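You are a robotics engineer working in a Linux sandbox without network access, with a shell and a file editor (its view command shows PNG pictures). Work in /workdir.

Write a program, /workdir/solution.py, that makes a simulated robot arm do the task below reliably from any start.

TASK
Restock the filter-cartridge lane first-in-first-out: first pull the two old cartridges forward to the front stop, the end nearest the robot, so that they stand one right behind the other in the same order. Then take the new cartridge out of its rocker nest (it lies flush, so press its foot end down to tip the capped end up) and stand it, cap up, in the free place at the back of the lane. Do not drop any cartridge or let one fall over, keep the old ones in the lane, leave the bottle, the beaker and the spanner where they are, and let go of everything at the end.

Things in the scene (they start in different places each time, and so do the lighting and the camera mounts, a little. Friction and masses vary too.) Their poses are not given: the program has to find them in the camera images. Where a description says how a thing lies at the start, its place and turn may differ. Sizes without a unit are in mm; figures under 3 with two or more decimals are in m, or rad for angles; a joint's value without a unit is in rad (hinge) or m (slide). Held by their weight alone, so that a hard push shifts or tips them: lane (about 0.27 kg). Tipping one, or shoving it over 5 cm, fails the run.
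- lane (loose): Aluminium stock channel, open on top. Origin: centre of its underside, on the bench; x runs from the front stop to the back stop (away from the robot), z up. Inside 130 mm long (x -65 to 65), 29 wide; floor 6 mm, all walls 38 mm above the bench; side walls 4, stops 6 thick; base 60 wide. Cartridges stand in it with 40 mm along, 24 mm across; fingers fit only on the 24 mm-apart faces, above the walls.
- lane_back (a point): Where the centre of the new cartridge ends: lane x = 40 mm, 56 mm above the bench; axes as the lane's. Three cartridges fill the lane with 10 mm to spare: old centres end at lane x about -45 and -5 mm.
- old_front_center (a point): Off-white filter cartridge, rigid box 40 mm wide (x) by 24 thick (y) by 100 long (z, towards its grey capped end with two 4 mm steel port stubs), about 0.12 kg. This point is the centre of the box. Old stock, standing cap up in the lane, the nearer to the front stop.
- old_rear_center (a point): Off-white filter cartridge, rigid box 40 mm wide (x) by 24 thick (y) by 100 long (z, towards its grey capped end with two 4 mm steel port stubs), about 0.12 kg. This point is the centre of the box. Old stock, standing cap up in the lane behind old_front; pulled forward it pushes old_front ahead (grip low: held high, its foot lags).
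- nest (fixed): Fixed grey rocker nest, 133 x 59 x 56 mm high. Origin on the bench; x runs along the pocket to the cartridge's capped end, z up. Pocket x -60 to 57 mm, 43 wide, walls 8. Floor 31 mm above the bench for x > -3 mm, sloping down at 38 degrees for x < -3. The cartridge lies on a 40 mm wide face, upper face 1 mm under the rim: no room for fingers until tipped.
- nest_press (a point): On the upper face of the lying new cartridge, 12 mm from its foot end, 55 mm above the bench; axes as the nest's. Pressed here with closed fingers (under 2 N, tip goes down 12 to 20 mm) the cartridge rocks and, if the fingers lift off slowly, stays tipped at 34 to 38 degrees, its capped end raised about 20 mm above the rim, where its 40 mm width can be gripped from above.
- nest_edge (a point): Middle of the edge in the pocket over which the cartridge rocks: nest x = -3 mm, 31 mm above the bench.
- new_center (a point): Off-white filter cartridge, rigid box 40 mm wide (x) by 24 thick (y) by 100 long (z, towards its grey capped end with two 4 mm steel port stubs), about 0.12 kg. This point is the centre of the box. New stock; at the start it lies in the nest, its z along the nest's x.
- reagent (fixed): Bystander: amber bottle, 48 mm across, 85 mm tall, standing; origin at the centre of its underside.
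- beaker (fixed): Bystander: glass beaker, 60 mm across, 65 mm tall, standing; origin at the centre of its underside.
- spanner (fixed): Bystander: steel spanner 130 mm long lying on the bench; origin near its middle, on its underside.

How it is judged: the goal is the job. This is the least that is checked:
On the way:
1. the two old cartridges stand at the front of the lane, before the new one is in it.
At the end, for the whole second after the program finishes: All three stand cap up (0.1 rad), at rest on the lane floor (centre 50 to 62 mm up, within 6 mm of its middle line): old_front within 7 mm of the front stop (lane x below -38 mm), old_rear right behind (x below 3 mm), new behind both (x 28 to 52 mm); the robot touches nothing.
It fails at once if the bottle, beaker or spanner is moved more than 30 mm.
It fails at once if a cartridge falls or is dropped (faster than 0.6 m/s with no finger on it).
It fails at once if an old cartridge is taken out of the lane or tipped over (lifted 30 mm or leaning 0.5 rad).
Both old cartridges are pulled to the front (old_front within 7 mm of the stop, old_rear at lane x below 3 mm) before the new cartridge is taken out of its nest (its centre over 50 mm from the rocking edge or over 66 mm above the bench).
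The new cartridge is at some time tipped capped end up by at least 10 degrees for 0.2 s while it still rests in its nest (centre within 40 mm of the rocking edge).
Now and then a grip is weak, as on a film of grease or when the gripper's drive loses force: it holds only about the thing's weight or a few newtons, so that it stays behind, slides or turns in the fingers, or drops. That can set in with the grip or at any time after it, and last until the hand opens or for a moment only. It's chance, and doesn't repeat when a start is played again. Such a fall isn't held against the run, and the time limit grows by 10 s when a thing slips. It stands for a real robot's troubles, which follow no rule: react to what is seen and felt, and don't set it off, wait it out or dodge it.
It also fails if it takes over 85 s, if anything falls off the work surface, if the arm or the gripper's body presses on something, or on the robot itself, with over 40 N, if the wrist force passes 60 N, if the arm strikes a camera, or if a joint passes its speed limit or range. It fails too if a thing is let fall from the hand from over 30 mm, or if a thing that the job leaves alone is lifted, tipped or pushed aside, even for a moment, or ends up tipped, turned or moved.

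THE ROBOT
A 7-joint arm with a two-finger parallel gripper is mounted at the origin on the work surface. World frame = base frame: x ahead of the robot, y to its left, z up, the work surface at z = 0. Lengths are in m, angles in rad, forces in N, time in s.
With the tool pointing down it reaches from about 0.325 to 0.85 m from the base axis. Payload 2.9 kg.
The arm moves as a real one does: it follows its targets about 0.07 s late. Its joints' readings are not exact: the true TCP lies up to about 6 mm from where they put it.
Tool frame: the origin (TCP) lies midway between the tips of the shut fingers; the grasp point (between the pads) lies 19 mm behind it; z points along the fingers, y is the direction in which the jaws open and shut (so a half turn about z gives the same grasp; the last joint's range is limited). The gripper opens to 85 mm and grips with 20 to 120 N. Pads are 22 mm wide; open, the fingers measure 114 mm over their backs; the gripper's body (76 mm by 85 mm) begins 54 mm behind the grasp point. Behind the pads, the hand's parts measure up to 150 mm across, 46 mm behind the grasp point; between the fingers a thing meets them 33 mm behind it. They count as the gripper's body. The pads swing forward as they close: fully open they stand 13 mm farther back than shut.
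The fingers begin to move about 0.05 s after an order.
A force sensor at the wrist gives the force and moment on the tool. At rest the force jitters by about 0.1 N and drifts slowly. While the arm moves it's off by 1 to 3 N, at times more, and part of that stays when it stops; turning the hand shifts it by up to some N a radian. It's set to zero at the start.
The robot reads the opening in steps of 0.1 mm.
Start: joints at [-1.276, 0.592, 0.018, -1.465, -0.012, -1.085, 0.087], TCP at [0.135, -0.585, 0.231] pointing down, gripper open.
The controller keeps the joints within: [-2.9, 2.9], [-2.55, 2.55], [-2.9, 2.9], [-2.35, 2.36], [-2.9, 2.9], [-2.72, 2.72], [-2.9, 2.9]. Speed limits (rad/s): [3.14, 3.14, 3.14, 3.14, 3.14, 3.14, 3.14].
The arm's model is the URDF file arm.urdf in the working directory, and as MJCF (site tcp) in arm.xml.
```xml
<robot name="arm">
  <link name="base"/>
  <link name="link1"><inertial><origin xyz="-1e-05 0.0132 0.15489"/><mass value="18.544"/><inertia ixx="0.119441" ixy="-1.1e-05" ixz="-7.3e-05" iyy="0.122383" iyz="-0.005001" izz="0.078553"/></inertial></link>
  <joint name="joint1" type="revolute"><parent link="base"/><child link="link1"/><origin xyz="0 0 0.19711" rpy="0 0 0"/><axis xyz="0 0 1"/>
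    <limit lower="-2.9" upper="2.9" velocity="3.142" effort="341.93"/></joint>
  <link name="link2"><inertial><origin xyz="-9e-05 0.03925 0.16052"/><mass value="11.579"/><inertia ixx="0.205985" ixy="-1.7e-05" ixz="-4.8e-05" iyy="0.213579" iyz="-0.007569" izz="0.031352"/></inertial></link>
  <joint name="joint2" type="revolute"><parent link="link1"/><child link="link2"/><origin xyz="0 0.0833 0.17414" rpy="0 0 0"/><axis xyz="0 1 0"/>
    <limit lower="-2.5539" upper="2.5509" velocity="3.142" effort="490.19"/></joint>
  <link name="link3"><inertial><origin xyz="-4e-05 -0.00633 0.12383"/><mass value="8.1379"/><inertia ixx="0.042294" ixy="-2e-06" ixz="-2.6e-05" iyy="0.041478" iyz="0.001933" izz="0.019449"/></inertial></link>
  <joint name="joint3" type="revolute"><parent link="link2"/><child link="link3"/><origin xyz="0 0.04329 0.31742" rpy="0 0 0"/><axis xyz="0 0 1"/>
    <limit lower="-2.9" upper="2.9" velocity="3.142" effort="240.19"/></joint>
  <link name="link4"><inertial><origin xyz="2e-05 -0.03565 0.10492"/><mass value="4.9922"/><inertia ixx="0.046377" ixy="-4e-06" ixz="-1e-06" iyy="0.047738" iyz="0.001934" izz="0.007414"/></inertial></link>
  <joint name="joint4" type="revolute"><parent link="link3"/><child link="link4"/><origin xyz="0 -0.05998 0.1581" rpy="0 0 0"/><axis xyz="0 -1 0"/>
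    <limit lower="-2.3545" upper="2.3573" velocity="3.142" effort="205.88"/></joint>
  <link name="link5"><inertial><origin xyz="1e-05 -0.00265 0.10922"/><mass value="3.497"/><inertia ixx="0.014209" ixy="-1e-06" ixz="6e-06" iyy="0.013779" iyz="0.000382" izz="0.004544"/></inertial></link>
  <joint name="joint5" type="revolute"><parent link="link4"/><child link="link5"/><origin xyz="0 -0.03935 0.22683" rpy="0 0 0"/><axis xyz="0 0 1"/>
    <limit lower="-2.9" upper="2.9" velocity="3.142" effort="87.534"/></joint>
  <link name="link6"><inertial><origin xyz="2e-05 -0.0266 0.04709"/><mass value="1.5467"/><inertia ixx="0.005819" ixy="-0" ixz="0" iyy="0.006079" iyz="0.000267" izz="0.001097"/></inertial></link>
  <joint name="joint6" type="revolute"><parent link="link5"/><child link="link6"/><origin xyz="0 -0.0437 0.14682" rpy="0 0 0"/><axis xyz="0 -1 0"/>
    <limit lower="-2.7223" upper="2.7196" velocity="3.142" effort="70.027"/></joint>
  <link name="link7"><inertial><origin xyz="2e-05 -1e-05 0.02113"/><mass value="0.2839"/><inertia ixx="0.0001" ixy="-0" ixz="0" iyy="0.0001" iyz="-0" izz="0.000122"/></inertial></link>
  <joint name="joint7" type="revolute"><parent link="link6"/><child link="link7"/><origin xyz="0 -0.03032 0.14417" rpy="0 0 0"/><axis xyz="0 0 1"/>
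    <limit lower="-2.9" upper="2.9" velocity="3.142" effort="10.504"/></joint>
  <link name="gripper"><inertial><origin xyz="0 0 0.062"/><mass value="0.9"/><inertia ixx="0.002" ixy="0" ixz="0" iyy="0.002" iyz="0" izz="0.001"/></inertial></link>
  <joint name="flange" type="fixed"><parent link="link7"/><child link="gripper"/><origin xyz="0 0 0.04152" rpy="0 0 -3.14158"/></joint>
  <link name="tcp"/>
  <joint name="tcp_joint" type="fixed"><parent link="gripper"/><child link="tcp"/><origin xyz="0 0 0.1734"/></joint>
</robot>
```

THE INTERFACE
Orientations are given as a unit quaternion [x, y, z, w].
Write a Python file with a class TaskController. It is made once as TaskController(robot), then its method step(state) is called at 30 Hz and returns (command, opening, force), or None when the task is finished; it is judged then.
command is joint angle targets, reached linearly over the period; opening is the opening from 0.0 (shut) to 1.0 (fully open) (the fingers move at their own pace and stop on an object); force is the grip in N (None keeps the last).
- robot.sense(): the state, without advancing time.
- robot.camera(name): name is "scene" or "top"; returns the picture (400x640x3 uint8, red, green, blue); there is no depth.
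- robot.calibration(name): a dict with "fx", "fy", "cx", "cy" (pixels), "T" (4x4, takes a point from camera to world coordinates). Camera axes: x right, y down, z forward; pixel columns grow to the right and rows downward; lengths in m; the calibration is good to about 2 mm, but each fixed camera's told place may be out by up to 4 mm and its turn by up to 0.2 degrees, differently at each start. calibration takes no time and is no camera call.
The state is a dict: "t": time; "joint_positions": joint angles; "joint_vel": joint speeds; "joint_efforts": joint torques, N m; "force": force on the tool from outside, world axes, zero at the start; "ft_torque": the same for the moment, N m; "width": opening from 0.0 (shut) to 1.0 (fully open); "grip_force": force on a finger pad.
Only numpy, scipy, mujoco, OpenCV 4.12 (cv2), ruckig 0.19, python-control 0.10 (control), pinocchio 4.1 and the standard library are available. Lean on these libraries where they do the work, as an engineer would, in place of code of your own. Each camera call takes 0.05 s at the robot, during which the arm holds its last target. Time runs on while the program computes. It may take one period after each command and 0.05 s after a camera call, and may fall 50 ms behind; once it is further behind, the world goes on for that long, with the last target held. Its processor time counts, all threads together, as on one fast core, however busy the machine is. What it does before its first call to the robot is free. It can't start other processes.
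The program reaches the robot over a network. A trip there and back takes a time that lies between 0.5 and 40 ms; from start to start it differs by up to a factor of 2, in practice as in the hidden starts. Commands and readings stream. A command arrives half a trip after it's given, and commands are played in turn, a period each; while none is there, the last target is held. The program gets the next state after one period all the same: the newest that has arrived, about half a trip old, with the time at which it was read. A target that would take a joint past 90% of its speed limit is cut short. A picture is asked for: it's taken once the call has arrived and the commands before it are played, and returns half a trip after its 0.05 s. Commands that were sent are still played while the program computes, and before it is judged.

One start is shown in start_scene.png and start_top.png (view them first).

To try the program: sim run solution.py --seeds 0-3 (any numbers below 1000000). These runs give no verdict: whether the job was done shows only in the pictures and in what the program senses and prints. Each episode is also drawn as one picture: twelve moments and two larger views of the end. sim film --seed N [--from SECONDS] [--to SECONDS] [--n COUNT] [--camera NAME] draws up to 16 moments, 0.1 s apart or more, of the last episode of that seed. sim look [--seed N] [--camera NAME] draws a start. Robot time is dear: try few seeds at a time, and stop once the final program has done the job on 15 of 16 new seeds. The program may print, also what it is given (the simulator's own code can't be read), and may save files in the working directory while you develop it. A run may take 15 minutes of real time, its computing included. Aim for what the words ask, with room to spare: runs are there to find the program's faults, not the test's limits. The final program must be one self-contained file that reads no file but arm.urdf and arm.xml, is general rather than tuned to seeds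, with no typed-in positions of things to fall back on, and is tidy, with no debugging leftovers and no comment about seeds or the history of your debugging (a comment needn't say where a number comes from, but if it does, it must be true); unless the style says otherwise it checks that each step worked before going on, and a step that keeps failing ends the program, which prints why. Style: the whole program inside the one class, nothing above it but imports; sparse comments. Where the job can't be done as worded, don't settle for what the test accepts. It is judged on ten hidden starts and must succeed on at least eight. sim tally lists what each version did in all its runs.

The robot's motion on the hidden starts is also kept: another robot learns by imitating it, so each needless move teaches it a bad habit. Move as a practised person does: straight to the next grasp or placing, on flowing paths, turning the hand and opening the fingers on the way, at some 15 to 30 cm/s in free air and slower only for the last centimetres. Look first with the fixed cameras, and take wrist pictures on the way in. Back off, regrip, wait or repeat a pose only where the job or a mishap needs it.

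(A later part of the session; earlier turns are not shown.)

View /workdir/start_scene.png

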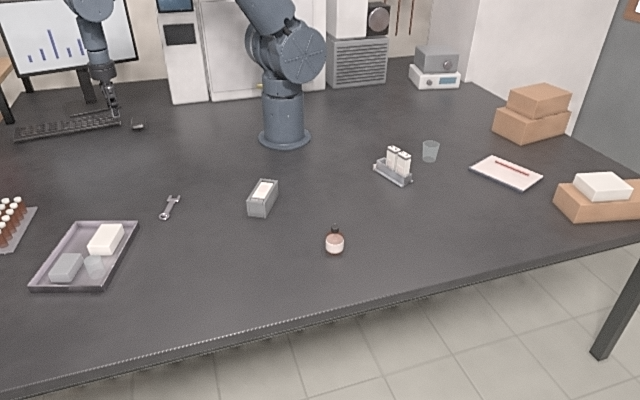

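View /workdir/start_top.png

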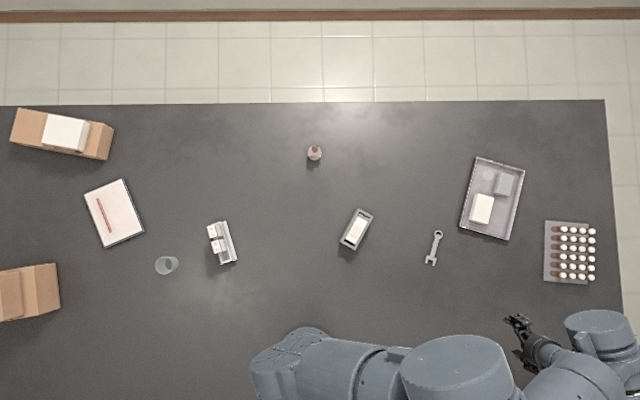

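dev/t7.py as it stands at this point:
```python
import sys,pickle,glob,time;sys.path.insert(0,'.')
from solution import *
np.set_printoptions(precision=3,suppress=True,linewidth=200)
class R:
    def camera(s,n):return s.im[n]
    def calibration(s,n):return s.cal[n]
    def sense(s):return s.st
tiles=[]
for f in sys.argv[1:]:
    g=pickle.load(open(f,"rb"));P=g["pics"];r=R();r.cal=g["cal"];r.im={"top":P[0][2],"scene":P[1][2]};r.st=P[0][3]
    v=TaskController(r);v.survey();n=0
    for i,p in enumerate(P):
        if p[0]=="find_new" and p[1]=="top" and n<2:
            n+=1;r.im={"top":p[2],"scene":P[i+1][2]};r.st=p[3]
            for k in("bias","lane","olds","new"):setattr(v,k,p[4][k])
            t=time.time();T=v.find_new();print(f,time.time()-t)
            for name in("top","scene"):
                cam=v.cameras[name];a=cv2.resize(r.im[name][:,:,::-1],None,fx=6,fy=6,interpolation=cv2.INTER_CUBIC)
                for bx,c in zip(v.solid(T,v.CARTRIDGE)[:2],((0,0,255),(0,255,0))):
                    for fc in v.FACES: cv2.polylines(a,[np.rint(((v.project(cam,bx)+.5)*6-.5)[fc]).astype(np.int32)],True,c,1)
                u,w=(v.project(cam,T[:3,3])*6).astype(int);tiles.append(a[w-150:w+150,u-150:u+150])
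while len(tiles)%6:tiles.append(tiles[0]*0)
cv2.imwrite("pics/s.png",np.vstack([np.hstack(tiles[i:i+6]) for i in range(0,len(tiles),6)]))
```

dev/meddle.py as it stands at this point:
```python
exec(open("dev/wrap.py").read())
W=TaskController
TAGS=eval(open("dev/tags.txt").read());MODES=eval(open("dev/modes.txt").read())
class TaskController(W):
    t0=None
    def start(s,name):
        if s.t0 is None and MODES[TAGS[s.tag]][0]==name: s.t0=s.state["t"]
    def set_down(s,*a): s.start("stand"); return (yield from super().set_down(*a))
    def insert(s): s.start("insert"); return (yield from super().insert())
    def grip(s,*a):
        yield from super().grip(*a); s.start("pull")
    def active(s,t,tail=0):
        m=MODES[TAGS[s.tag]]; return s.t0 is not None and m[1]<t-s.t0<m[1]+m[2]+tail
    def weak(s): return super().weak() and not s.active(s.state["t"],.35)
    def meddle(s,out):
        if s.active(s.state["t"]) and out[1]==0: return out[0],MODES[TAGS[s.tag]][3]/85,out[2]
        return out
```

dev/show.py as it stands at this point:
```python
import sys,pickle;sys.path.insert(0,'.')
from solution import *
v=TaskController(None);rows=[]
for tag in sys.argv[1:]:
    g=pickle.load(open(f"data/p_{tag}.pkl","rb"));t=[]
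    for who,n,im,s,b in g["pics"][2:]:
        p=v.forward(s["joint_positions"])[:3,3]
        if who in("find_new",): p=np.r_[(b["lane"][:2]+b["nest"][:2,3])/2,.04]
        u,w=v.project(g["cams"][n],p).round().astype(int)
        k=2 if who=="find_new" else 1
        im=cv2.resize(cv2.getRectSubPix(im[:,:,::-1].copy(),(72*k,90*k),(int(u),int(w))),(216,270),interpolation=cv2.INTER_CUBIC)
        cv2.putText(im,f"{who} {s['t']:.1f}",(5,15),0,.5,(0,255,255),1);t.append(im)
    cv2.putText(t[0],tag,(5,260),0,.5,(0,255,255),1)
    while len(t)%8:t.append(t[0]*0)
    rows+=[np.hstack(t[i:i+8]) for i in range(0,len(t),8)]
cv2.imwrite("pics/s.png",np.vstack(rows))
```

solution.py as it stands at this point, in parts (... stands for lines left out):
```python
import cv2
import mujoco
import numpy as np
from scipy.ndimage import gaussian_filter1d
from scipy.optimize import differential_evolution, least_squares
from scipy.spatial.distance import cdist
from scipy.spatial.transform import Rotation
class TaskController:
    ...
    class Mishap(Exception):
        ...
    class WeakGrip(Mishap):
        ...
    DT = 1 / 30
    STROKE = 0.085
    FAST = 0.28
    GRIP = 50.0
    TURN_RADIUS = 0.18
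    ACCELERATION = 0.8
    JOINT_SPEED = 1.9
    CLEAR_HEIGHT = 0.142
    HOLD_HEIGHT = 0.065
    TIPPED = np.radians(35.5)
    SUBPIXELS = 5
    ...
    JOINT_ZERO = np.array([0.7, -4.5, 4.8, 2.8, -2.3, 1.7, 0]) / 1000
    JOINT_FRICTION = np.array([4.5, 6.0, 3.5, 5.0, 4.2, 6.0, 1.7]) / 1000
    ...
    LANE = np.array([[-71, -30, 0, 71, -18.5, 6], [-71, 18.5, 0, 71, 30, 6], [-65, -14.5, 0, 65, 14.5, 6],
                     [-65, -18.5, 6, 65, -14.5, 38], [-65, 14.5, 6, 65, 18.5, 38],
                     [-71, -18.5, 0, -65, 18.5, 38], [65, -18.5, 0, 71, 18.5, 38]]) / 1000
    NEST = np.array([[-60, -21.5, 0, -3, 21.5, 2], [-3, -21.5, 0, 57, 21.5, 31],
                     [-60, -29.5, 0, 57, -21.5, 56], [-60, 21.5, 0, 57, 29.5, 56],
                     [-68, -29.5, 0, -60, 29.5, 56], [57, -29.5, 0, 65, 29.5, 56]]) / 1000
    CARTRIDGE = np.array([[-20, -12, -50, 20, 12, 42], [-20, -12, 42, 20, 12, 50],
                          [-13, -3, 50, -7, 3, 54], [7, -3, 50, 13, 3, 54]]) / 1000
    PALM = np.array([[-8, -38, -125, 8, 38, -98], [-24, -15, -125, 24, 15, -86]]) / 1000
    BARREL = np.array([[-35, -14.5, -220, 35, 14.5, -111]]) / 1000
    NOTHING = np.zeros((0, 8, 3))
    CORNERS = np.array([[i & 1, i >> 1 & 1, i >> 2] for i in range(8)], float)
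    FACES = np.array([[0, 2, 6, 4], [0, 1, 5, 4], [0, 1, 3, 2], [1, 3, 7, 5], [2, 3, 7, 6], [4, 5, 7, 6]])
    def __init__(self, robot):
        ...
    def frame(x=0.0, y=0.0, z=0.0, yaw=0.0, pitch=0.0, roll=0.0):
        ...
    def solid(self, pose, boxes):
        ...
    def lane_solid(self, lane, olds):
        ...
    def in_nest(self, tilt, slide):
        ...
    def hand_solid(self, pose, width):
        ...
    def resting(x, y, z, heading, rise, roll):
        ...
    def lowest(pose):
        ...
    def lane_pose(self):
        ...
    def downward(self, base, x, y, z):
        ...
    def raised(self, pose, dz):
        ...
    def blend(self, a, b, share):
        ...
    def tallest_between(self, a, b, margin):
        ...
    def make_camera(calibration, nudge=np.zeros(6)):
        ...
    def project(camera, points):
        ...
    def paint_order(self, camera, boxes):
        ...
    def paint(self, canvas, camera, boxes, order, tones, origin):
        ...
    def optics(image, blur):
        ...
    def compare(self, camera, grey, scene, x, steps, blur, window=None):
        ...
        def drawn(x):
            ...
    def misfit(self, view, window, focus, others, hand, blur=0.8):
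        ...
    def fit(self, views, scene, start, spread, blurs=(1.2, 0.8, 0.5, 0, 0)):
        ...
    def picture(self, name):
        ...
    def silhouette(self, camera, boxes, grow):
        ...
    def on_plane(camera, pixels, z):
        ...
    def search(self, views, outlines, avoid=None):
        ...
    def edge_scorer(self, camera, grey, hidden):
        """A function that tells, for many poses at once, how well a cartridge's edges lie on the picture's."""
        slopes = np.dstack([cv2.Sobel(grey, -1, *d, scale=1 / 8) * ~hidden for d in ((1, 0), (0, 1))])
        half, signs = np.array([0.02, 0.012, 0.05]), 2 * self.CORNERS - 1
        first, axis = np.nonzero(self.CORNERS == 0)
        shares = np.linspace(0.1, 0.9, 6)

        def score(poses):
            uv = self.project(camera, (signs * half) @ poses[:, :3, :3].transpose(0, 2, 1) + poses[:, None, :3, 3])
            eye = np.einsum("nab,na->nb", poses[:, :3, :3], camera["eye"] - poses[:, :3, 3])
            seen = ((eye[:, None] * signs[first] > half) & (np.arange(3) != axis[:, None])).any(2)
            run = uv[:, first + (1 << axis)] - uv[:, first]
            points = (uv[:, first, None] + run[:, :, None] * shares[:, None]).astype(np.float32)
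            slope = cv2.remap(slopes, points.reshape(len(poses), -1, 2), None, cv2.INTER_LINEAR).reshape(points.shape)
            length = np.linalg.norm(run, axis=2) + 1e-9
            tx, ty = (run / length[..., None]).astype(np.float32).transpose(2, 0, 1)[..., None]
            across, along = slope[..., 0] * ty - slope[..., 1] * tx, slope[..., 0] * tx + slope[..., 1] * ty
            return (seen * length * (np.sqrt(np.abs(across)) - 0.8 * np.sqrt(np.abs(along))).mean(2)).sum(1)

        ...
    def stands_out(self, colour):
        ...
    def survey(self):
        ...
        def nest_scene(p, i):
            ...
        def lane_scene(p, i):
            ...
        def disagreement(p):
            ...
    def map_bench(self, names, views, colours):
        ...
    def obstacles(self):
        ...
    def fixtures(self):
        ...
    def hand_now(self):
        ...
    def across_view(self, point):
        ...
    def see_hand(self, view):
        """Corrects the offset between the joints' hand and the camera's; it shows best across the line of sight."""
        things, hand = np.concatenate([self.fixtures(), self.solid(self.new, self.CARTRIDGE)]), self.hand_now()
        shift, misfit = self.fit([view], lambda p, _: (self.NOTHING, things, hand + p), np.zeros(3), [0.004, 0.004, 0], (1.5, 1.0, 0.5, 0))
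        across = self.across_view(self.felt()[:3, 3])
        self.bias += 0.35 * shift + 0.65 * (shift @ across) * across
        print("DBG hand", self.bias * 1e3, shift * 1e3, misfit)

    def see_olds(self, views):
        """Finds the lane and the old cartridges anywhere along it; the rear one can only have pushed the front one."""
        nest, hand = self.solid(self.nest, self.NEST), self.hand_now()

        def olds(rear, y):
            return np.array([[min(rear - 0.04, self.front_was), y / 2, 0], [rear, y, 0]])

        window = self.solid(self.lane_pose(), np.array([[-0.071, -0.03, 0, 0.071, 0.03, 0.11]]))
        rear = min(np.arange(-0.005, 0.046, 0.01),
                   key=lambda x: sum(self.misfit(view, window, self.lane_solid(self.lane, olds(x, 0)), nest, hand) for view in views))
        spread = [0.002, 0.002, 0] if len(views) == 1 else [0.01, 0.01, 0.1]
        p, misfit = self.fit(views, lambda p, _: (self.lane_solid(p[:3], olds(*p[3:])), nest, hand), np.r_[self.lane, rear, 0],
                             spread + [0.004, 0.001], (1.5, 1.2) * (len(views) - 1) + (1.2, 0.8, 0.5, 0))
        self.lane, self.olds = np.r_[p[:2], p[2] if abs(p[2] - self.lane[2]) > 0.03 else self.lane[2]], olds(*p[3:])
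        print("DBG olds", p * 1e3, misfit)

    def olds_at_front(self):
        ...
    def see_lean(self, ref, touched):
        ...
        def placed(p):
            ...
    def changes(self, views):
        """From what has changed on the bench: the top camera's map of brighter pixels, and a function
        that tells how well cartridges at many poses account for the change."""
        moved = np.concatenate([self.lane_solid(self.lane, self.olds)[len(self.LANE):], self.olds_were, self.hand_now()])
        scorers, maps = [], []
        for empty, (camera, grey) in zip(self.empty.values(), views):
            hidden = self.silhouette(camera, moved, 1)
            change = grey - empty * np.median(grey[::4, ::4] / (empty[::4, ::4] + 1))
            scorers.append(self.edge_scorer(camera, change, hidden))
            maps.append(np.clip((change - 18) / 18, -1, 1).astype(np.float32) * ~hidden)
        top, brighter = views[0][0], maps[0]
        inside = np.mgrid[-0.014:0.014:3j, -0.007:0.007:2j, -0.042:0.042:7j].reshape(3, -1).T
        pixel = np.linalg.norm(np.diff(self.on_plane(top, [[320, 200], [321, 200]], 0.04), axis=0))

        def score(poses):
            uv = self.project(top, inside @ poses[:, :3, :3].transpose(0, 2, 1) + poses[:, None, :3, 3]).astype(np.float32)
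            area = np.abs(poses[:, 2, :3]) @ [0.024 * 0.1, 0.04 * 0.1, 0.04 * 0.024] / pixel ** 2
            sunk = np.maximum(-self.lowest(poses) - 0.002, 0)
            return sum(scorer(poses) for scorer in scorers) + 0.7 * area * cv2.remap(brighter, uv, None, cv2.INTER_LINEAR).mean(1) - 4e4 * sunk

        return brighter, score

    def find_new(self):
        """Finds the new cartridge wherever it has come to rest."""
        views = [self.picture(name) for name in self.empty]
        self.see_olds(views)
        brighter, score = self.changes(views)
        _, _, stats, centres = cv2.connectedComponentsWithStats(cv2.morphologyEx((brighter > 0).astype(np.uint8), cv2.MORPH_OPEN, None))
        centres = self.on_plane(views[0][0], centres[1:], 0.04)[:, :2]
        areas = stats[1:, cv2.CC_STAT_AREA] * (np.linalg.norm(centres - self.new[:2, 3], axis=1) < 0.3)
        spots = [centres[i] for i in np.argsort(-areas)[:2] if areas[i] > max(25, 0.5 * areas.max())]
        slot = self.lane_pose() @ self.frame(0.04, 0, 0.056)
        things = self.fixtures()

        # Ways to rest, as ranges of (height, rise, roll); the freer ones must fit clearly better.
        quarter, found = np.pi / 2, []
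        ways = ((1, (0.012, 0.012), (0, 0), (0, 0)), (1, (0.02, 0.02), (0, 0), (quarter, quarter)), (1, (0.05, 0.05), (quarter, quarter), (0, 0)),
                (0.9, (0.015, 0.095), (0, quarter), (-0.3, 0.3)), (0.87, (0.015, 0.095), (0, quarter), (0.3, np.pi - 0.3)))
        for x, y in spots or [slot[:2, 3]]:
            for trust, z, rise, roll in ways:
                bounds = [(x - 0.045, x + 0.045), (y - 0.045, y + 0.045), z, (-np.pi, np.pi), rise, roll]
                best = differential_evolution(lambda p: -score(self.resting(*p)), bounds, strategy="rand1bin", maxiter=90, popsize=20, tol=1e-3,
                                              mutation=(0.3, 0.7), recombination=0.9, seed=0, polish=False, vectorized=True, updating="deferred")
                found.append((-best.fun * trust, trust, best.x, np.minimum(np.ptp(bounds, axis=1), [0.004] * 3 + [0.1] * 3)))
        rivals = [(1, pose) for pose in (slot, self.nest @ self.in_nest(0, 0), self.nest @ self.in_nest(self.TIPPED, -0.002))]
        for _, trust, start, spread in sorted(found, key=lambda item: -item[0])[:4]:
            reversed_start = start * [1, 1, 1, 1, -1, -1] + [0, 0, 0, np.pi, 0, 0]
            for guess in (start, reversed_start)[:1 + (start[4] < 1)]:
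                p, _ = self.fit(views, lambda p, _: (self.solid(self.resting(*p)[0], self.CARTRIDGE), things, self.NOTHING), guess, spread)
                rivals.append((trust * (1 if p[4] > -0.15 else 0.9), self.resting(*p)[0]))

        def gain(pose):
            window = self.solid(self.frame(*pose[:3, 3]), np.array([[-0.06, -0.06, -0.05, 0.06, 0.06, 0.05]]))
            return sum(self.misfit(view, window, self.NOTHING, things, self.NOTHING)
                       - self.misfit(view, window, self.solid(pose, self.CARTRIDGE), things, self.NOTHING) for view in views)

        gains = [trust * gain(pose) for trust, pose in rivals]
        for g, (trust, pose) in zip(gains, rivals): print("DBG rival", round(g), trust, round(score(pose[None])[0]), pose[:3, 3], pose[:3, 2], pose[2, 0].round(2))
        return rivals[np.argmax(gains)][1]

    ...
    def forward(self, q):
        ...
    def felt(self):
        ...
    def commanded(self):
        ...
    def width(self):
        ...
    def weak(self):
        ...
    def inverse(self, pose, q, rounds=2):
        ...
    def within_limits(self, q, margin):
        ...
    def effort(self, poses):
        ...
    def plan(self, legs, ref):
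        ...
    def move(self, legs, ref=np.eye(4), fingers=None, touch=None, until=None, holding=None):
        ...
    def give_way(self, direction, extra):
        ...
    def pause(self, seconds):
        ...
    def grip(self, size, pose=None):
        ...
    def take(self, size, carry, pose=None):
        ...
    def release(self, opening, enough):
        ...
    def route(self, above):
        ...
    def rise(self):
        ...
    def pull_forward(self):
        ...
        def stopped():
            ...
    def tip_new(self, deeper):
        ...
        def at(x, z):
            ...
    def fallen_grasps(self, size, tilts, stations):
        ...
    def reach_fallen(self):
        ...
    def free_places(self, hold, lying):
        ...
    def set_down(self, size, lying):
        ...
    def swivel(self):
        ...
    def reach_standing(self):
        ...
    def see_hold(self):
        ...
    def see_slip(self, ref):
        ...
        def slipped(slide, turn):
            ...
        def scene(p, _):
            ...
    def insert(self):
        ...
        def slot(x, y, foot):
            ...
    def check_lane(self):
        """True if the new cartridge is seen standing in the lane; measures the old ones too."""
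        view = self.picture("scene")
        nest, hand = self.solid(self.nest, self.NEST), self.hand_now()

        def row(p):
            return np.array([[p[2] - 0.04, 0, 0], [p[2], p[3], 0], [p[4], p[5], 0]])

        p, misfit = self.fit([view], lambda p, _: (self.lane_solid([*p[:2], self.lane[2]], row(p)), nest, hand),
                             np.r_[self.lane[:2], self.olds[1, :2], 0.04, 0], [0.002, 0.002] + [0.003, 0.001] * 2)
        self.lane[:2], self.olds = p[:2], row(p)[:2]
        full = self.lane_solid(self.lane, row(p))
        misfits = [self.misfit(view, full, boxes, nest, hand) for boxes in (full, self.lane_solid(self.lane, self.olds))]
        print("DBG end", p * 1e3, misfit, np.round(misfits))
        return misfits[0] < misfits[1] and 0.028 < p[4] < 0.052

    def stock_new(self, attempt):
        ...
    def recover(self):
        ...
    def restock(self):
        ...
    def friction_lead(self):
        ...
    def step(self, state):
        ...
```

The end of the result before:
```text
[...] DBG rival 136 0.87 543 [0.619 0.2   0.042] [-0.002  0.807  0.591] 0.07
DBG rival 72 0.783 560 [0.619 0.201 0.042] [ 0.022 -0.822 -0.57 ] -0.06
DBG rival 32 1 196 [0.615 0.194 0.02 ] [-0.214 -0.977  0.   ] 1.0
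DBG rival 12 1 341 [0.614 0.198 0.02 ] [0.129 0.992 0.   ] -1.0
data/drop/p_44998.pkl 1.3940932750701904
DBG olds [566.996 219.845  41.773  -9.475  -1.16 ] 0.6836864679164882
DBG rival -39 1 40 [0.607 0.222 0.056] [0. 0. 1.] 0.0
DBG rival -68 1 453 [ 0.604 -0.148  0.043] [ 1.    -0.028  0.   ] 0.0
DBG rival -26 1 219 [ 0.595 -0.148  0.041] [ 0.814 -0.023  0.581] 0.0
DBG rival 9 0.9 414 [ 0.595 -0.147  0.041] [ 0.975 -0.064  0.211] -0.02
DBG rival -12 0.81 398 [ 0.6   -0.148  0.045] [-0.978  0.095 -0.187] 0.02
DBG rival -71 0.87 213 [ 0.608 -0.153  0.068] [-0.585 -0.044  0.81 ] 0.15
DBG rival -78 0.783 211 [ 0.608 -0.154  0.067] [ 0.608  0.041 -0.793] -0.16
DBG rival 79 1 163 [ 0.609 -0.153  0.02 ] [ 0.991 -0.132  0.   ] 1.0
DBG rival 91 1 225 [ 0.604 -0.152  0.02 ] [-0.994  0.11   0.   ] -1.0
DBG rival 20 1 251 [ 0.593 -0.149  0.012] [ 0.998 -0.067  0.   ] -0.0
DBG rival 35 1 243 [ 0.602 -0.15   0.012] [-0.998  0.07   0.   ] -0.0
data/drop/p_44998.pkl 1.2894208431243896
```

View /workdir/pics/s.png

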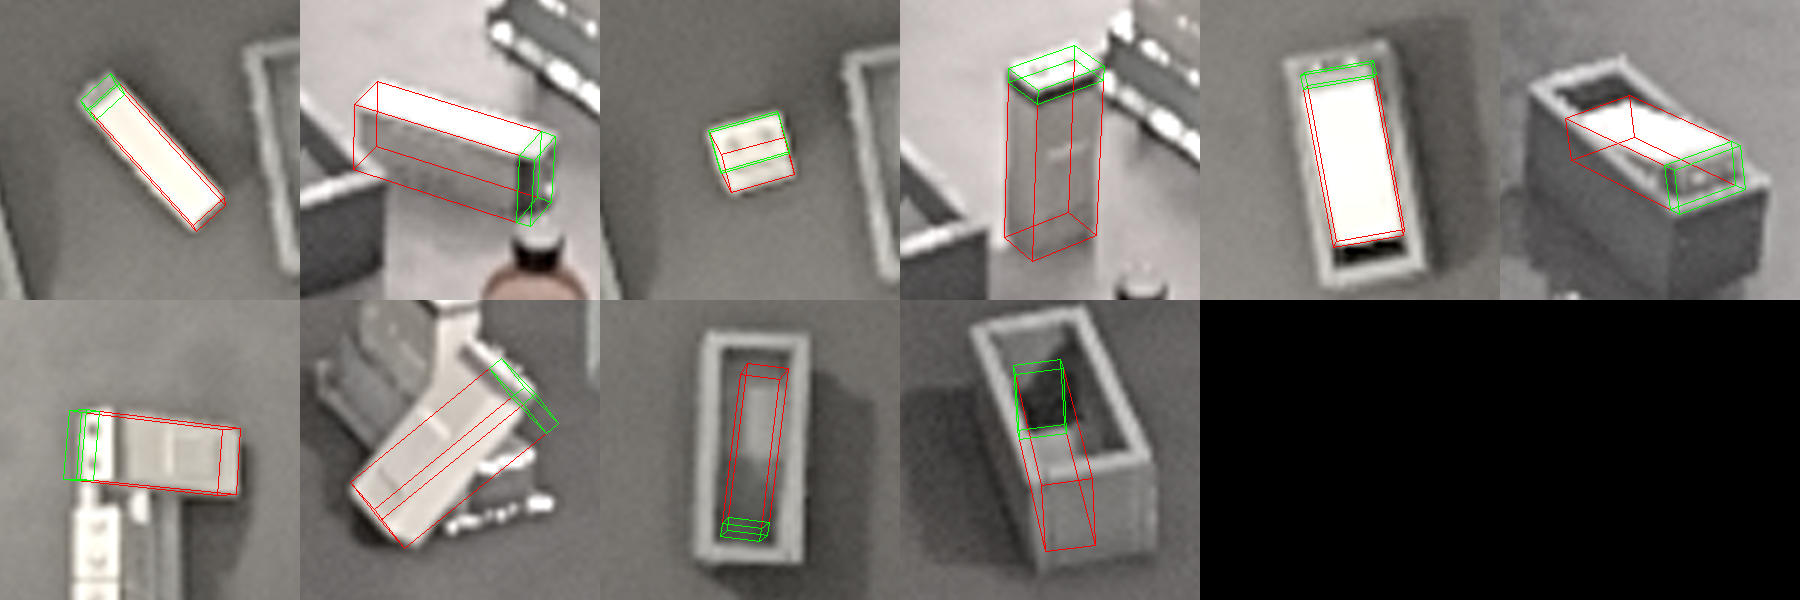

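```bash
cd /workdir; python - <<'E'
exec(open('dev/ed.py').read())
rep('''-0.014:0.014:3j, -0.007:0.007:2j, -0.042:0.042:7j''','''-0.017:0.017:3j, -0.009:0.009:2j, -0.046:0.046:7j''')
cut('        def score(poses):\n            uv = self.project(top','        return brighter, score','''        solids = ((np.linalg.inv(self.nest), self.NEST[1:]),
                  (np.linalg.inv(self.lane_pose()), np.array([[-0.071, -0.0185, 0, 0.071, 0.0185, 0.038], [-0.065, -0.012, 0, 0.015, 0.012, 0.106]])))

        def score(poses):
            points = inside @ poses[:, :3, :3].transpose(0, 2, 1) + poses[:, None, :3, 3]
            area = np.abs(poses[:, 2, :3]) @ [0.024 * 0.1, 0.04 * 0.1, 0.04 * 0.024] / pixel ** 2
            lit = cv2.remap(brighter, self.project(top, points).astype(np.float32), None, cv2.INTER_LINEAR).mean(1)
            clash = 2000 * np.maximum(-self.lowest(poses) - 0.002, 0)
            for inverse, boxes in solids:
                local = points @ inverse[:3, :3].T + inverse[:3, 3]
                clash += sum(cv2.inRange(local, box[:3], box[3:]).sum(1) / 255 for box in boxes)
            return sum(scorer(poses) for scorer in scorers) + 0.7 * area * lit - 25 * clash

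''')
rep('maxiter=90, popsize=20, tol=1e-3','maxiter=150, popsize=24, tol=3e-3')
rep('''rivals = [(1, pose) for pose in (slot, self.nest @ self.in_nest(0, 0), self.nest @ self.in_nest(self.TIPPED, -0.002))]''',
'''rivals = [(1, pose) for pose in (slot, self.nest @ self.in_nest(0, 0), self.nest @ self.in_nest(self.TIPPED, -0.002))]''')
rep('''        return rivals[np.argmax(gains)][1]
''','''        best = rivals[np.argmax(gains)][1]
        if best is not slot:
            self.see_olds(views, self.solid(best, self.CARTRIDGE))
        return best
''')
rep('def see_olds(self, views):','def see_olds(self, views, nearby=NOTHING):')
rep('''        nest, hand = self.solid(self.nest, self.NEST), self.hand_now()

        def olds''','''        nest, hand = np.concatenate([self.solid(self.nest, self.NEST), nearby]), self.hand_now()

        def olds''')
save()
E
OPENBLAS_NUM_THREADS=1 python dev/t7.py data/drop/p_44998.pkl data/drop/p_44207.pkl | grep -v survey
echo '{2:("stand",1.9,.3,46),3:("insert",.9,.3,30),4:("stand",.9,.5,39.8),6:("pull",.3,3,23.98)}' > dev/modes.txt
for s in 2-4 6; do sim run dev/meddle.py --seeds $s | grep -v -e survey -e "DBG hand" -e drawn -e rival| cut -c1-250; done; python dev/show.py 43672 44998 42769 46401
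```

View /workdir/pics/s.png

```text
DBG olds [566.423 220.133  44.228  -8.871  -1.456] 0.6811354413746235
DBG rival -41 1 -259 [0.606 0.222 0.056] [0. 0. 1.] 0.0
DBG rival -55 1 444 [ 0.604 -0.148  0.043] [ 1.    -0.028  0.   ] 0.0
DBG rival -24 1 219 [ 0.595 -0.148  0.041] [ 0.814 -0.023  0.581] 0.0
DBG rival 910 0.9 608 [0.617 0.194 0.048] [-0.026  0.613  0.789] -0.02
DBG rival 777 0.81 613 [0.618 0.194 0.049] [ 0.03  -0.606 -0.795] 0.02
DBG rival 877 0.87 607 [0.617 0.193 0.048] [-0.027  0.607  0.794] 0.02
DBG rival 748 0.783 613 [0.618 0.194 0.049] [ 0.038 -0.612 -0.79 ] -0.04
DBG rival 96 1 255 [0.623 0.198 0.012] [-0.083 -0.997  0.   ] -0.0
DBG rival 92 1 309 [0.624 0.2   0.012] [0.089 0.996 0.   ] -0.0
DBG rival 382 1 267 [0.615 0.169 0.05 ] [0. 0. 1.] 0.0
DBG olds [563.309 218.628  37.405  -5.327   0.01 ] 0.304903280996328
data/drop/p_44998.pkl 1.9584879875183105
DBG olds [566.996 219.845  41.773  -9.475  -1.16 ] 0.6836864679164882
DBG rival -39 1 -260 [0.607 0.222 0.056] [0. 0. 1.] 0.0
DBG rival -68 1 454 [ 0.604 -0.148  0.043] [ 1.    -0.028  0.   ] 0.0
DBG rival -26 1 215 [ 0.595 -0.148  0.041] [ 0.814 -0.023  0.581] 0.0
DBG rival -144 0.9 411 [ 0.598 -0.146  0.054] [-1.     0.015  0.008] -0.32
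DBG rival -195 0.9 540 [ 0.593 -0.149  0.06 ] [ 0.997 -0.047 -0.057] 0.29
DBG rival -158 0.87 165 [ 0.614 -0.152  0.072] [-0.554 -0.204  0.807] 0.27
DBG rival -140 0.783 167 [ 0.612 -0.152  0.072] [ 0.61   0.197 -0.768] -0.27
DBG rival -17 1 155 [ 0.588 -0.148  0.05 ] [0. 0. 1.] 0.0
DBG rival -25 1 -46 [ 0.6   -0.187  0.02 ] [ 1.    -0.009  0.   ] 1.0
DBG rival -17 1 -57 [ 0.6   -0.187  0.02 ] [-1.     0.002  0.   ] -1.0
DBG olds [566.24  219.757  40.7    -8.846  -1.105] 0.6851195963941138
data/drop/p_44998.pkl 2.1071434020996094
DBG olds [ 658.089  -78.438 -301.055   -3.62     0.876] 0.3336246398234235
DBG rival -32 1 -300 [ 0.696 -0.09   0.056] [0. 0. 1.] 0.0
DBG rival 254 1 837 [0.584 0.153 0.043] [0.985 0.173 0.   ] 0.0
DBG rival 251 1 705 [0.575 0.151 0.041] [0.802 0.141 0.581] 0.0
DBG rival 723 0.9 1127 [0.59  0.154 0.047] [0.946 0.158 0.282] 0.02
DBG rival 584 0.81 1137 [0.589 0.154 0.047] [-0.944 -0.15  -0.293] -0.04
DBG rival 531 0.87 1036 [0.589 0.154 0.05 ] [0.965 0.164 0.203] 0.04
DBG rival 449 0.783 1036 [0.586 0.155 0.049] [-0.965 -0.171 -0.199] -0.15
DBG rival -246 1 227 [0.553 0.181 0.012] [ 0.201 -0.98   0.   ] -0.0
DBG rival -93 1 -9 [0.555 0.169 0.012] [-0.2   0.98  0.  ] -0.0
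DBG rival 56 1 -100 [0.547 0.166 0.02 ] [0.108 0.994 0.   ] 1.0
DBG rival -63 1 92 [0.545 0.176 0.02 ] [-0.073 -0.997  0.   ] -1.0
DBG olds [ 658.084  -78.474 -300.776   -3.687    0.958] 0.32543361581928243
data/drop/p_44207.pkl 1.7841901779174805
seed 2: ran (42.78 s, 2.05 s of it while the program computed)
  peaks (forces smoothed over 0.04 s; joint_speed as a share of its limit): {'wrist_N': 12.49, 'joint_speed': 0.58}
  printed:
    tag 43672
    DBG grip 0.023419789227166275 49.05471861362457 [ 0.023  0.71  -0.832] 4.45
    DBG pulled True [-4.906  0.144 66.833]
    DBG press [ 0.092 -0.328 -0.416] [-0.044 -0.     0.042]
    DBG olds [ 563.999  -92.915 -247.326   -5.184    0.943] 0.42514591707789945
    DBG grip 0.038687939110070256 50.12265086174011 [-0.59  -0.358  3.79 ] 11.3917
    DBG place [-0.015  0.1    0.05 ]
    Mishap at 14.0 s: the cartridge slipped from the fingers.
    DBG olds [ 562.38   -92.842 -265.786   -3.209    1.115] 0.4355475797392919
    DBG olds [ 562.379  -92.899 -266.099   -3.267    1.164] 0.4306362564819165
    DBG at [0.515 0.018 0.022] [-0.839 -0.543 -0.008] [ 0.032 -0.065  0.997]
    DBG fallen 3.7937420214307713 True [0.515 0.018 0.016] [-0. -0. -1.]
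    DBG grip 0.023031615925058545 49.57746684551239 [-2.043 -0.514  0.107] 22.275
    DBG place [-0.06  0.13  0.02]
    DBG stood True [0.536 0.048 0.022]
    DBG fallen 0.0 False [0.542 0.071 0.016] [-0.173 -0.686 -0.707]
    DBG grip 0.0232903981264637 49.40284967422485 [-0.902 -0.48   1.156] 29.7167
    DBG place [-0.015  0.1    0.05 ]
    DBG stood True [0.572 0.007 0.045]
    DBG lean 0.0 405.18889567063167 405.18889567063167
    DBG new [-0.934 -0.008  0.    10.171] 0.5014291185596497
    DBG grip 0.0232903981264637 49.20373320579529 [-1.188  0.103  0.023] 36.2333
    DBG regrip [ 2.19  -2.032  0.   ] [ 0.178 -0.319] 0.49807858616675404
    DBG placed 0.005929257710848387
    DBG end [563.725 -92.932  -7.758   1.633  39.497  -0.027] 0.3631908688593706 [347. 583.]
    Done: the lane is restocked.
seed 3: ran (66.3 s, 3.49 s of it while the program computed)
  peaks (forces smoothed over 0.04 s; joint_speed as a share of its limit): {'wrist_N': 18.39, 'joint_speed': 0.6}
  printed:
    tag 44998
    DBG grip 0.023419789227166275 49.59366202354431 [-1.381 -1.85   6.943] 5.4917
    DBG pulled True [-5.761  0.088 66.732]
    DBG press [-0.766 -0.341 -0.781] [-0.044  0.001  0.042]
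    DBG olds [563.855 217.696  51.274  -6.454   0.395] 0.3782409655179519
    DBG grip 0.03842915690866511 49.71920907497406 [-0.73  -0.116  2.712] 12.5833
    DBG place [ 0.015 -0.115  0.05 ]
    DBG stood True [0.584 0.103 0.052]
    DBG lean -0.040000000000000036 428.68729296062054 428.68729296062054
    DBG new [ -0.594  -3.547   0.    -29.108] 0.45502750704160466
    DBG grip 0.0232903981264637 49.0728360414505 [-2.63  -1.089  0.091] 18.8417
    DBG regrip [-2.558 -2.351  0.   ] [ 3.055 -2.204] 0.4227731291092347
    Mishap at 20.4 s: the cartridge slipped from the fingers.
    DBG olds [563.889 220.003  38.47   -6.182  -1.665] 0.7290097455970854
    DBG olds [562.966 218.881  34.442  -5.096  -0.472] 0.2838462932511986
    DBG at [0.616 0.174 0.037] [-0.134  0.85   0.51 ] [-0.991 -0.126 -0.051]
    DBG fallen 0.5094395102393194 False [0.615 0.181 0.035] [ 0.006 -0.041 -0.999]
    DBG grip 0.03894672131147541 43.97781550884247 [-1.108  0.602  6.647] 29.15
    DBG place [ 0.015 -0.1    0.05 ]
    DBG stood True [0.583 0.119 0.05 ]
    DBG lean 0.0 357.44245515387365 357.44245515387365
    DBG new [-1.005  4.187  0.     8.748] 0.5741325889302817
    DBG grip 0.0232903981264637 48.44645619392395 [-0.581 -0.086 13.22 ] 35.6667
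    DBG regrip [-4.128 -2.336  0.   ] [-1.492 -1.25 ] 0.4569983255259947
    Mishap at 36.2 s: the hand ran into something.
    DBG olds [562.179 218.162  35.338  -4.555   0.248] 0.4175231985806389
    DBG olds [562.208 218.313  36.655  -4.67    0.201] 0.40144524496925726
    DBG at [0.675 0.127 0.02 ] [ 0.999 -0.048  0.   ] [-0.  0.  1.]
    DBG fallen 3.7853981633974483 True [0.675 0.127 0.014] [ 0. -0. -1.]
    DBG grip 0.023031615925058545 49.59061682224274 [-3.098 -0.192  8.485] 45.1583
    DBG place [ 0.09 -0.13  0.02]
    DBG stood True [0.659 0.094 0.02 ]
    DBG fallen 0.0 False [0.66  0.069 0.016] [-0.036  0.706 -0.707]
    DBG grip 0.0232903981264637 50.08001446723938 [-1.176  0.082  2.041] 52.25
    DBG place [-0.15   0.115  0.05 ]
    DBG stood True [0.407 0.325 0.046]
    DBG lean 0.0 248.507467610498 248.507467610498
    DBG new [ 0.021 -1.934  0.    12.396] 0.4594842193399841
    DBG grip 0.0232903981264637 49.38115060329437 [ 1.     0.566 10.078] 59.4
    DBG regrip [-2.075 -4.73   0.   ] [-0.546  1.279] 0.4958355735134583
    DBG placed 0.005821298667023141
    DBG end [563.749 218.241  -3.995  -0.519  39.193   0.138] 0.3935252106979241 [453. 764.]
    Done: the lane is restocked.
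seed 4: ran (25.25 s, 0.48 s of it while the program computed)
  peaks (forces smoothed over 0.04 s; joint_speed as a share of its limit): {'wrist_N': 14.35, 'joint_speed': 0.6}
  printed:
    tag 42769
    DBG grip 0.023419789227166275 48.892167806625366 [ 0.046 -0.851 -0.371] 4.5333
    DBG pulled True [-5.841  0.308 66.743]
    DBG press [ 0.382 -0.319 -0.129] [-0.044 -0.     0.042]
    DBG olds [ 626.08  -176.343 -251.303   -3.304    0.102] 0.35344059209100886
    DBG grip 0.03855854800936768 46.60764455795288 [0.033 0.174 3.559] 11.85
    DBG place [-0.03  0.1   0.05]
    Weak grip at 12.2 s; gripping again.
    DBG grip 0.03855854800936768 45.0494509935379 [-0.016  0.29   3.108] 13.2167
    DBG place [-0.03  0.1   0.05]
    DBG stood True [ 0.622 -0.072  0.051]
    DBG lean 0.0 301.3890221546949 301.3890221546949
    DBG new [  3.303  -2.218   0.    -34.643] 0.5162745086224041
    DBG grip 0.0232903981264637 49.00638520717621 [-0.679 -0.045 -0.296] 19.5667
    DBG regrip [ 0.507 -4.287  0.   ] [3.051 0.842] 0.35221025000309747
    DBG placed 0.005909807703456567
    DBG end [ 625.968 -176.435   -6.473    0.225   41.132    0.071] 0.34579996922087336 [351. 645.]
    Done: the lane is restocked.
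3 run
seed 6: ran (50.4 s, 3.15 s of it while the program computed)
  peaks (forces smoothed over 0.04 s; joint_speed as a share of its limit): {'wrist_N': 32.25, 'joint_speed': 0.6}
  printed:
    tag 46401
    DBG grip 0.023419789227166275 49.34747815132141 [-2.04   1.092  8.788] 4.725
    DBG pulled False [-11.062   0.01   66.103]
    DBG olds [636.698 -86.299 -76.119  29.026  -0.523] 0.403407466674833
    Mishap at 7.5 s: the old cartridges did not come to the front stop.
    DBG grip 0.023419789227166275 48.96584451198578 [-1.824  0.169  0.213] 9.025
    DBG pulled True [-0.43   0.853 67.439]
    DBG press [-0.637 -0.395 -0.012] [-0.044 -0.     0.041]
    DBG olds [632.506 -85.699 -76.119   2.92   -0.231] 0.5607859878040413
    DBG grip 0.023419789227166275 49.19919312000275 [-2.43   0.617  1.161] 18.45
    DBG pulled True [-1.203  0.443 68.986]
    DBG fallen 0.2794930734206506 False [0.536 0.242 0.062] [-0.165  0.007 -0.986]
    DBG grip 0.03842915690866511 49.972736835479736 [-0.792 -0.146  1.751] 23.2333
    DBG place [-0.015  0.1    0.05 ]
    DBG stood True [0.625 0.014 0.049]
    DBG lean 0.0 242.137669698937 242.137669698937
    DBG new [  1.459  -1.321   0.    -17.274] 0.41433856833536836
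    DBG grip 0.023419789227166275 49.13419246673584 [-2.926 -1.762 14.091] 29.65
    DBG regrip [ 0.349 -3.783  0.   ] [ 2.028 -0.476] 0.2667953829447676
    DBG placed 0.03776314830077578
    DBG hover [0. 0.] [ -1.04  -45.623   0.177] [-6.494  0.921  0.   ] 0.4561138987592937
    The cartridge met the lane's rim; trying again.
    DBG placed 0.037839533618030566
    DBG hover [0. 0.] [ -0.122 -14.098   0.12 ] [-5.808  0.159  0.   ] 0.44893209159497244
    The cartridge met the lane's rim; trying again.
    DBG placed 0.04591224470167175
    DBG hover [0. 0.] [ 2.273 24.512 -0.129] [-8.272  1.698  0.   ] 0.42956370935013966
    The cartridge met the lane's rim; trying again.
    DBG placed 0.051480509681177164
    DBG hover [0. 0.] [  0.351 -22.102   0.9  ] [-1.928 -0.444  0.   ] 0.45454579991758665
    The cartridge met the lane's rim; trying again.
    DBG placed 0.052149633533996424
    DBG hover [0.  0.1] [-1.171 15.851 -0.571] [-0.483  0.249  0.   ] 0.3866275289104977
    The cartridge met the lane's rim; trying again.
    Mishap at 37.3 s: the cartridge does not enter the lane.
    DBG olds [608.234 -83.098 -77.387  34.618  -0.899] 0.3624020681059289
    DBG at [ 0.648 -0.086  0.056] [0. 0. 1.] [ 0.997 -0.076  0.   ]
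    DBG grip 0.0232903981264637 49.53901290893555 [-0.434  0.849  0.825] 45.2833
    DBG pulled False [34.849 -1.17  66.585]
    DBG olds [608.884 -83.43  -76.119   5.056   0.6  ] 0.3941476712323415
    Mishap at 46.6 s: the old cartridges did not come to the front stop.
    DBG grip 0.023419789227166275 48.508168905973434 [-0.757  0.438  2.125] 48.15
    DBG pulled True [-0.013  1.557 68.212]
    DBG end [605.864 -82.988  -3.432   0.243  38.474  -0.335] 0.4590923441623102 [658. 706.]
    Done: the lane is restocked.
1 run
```

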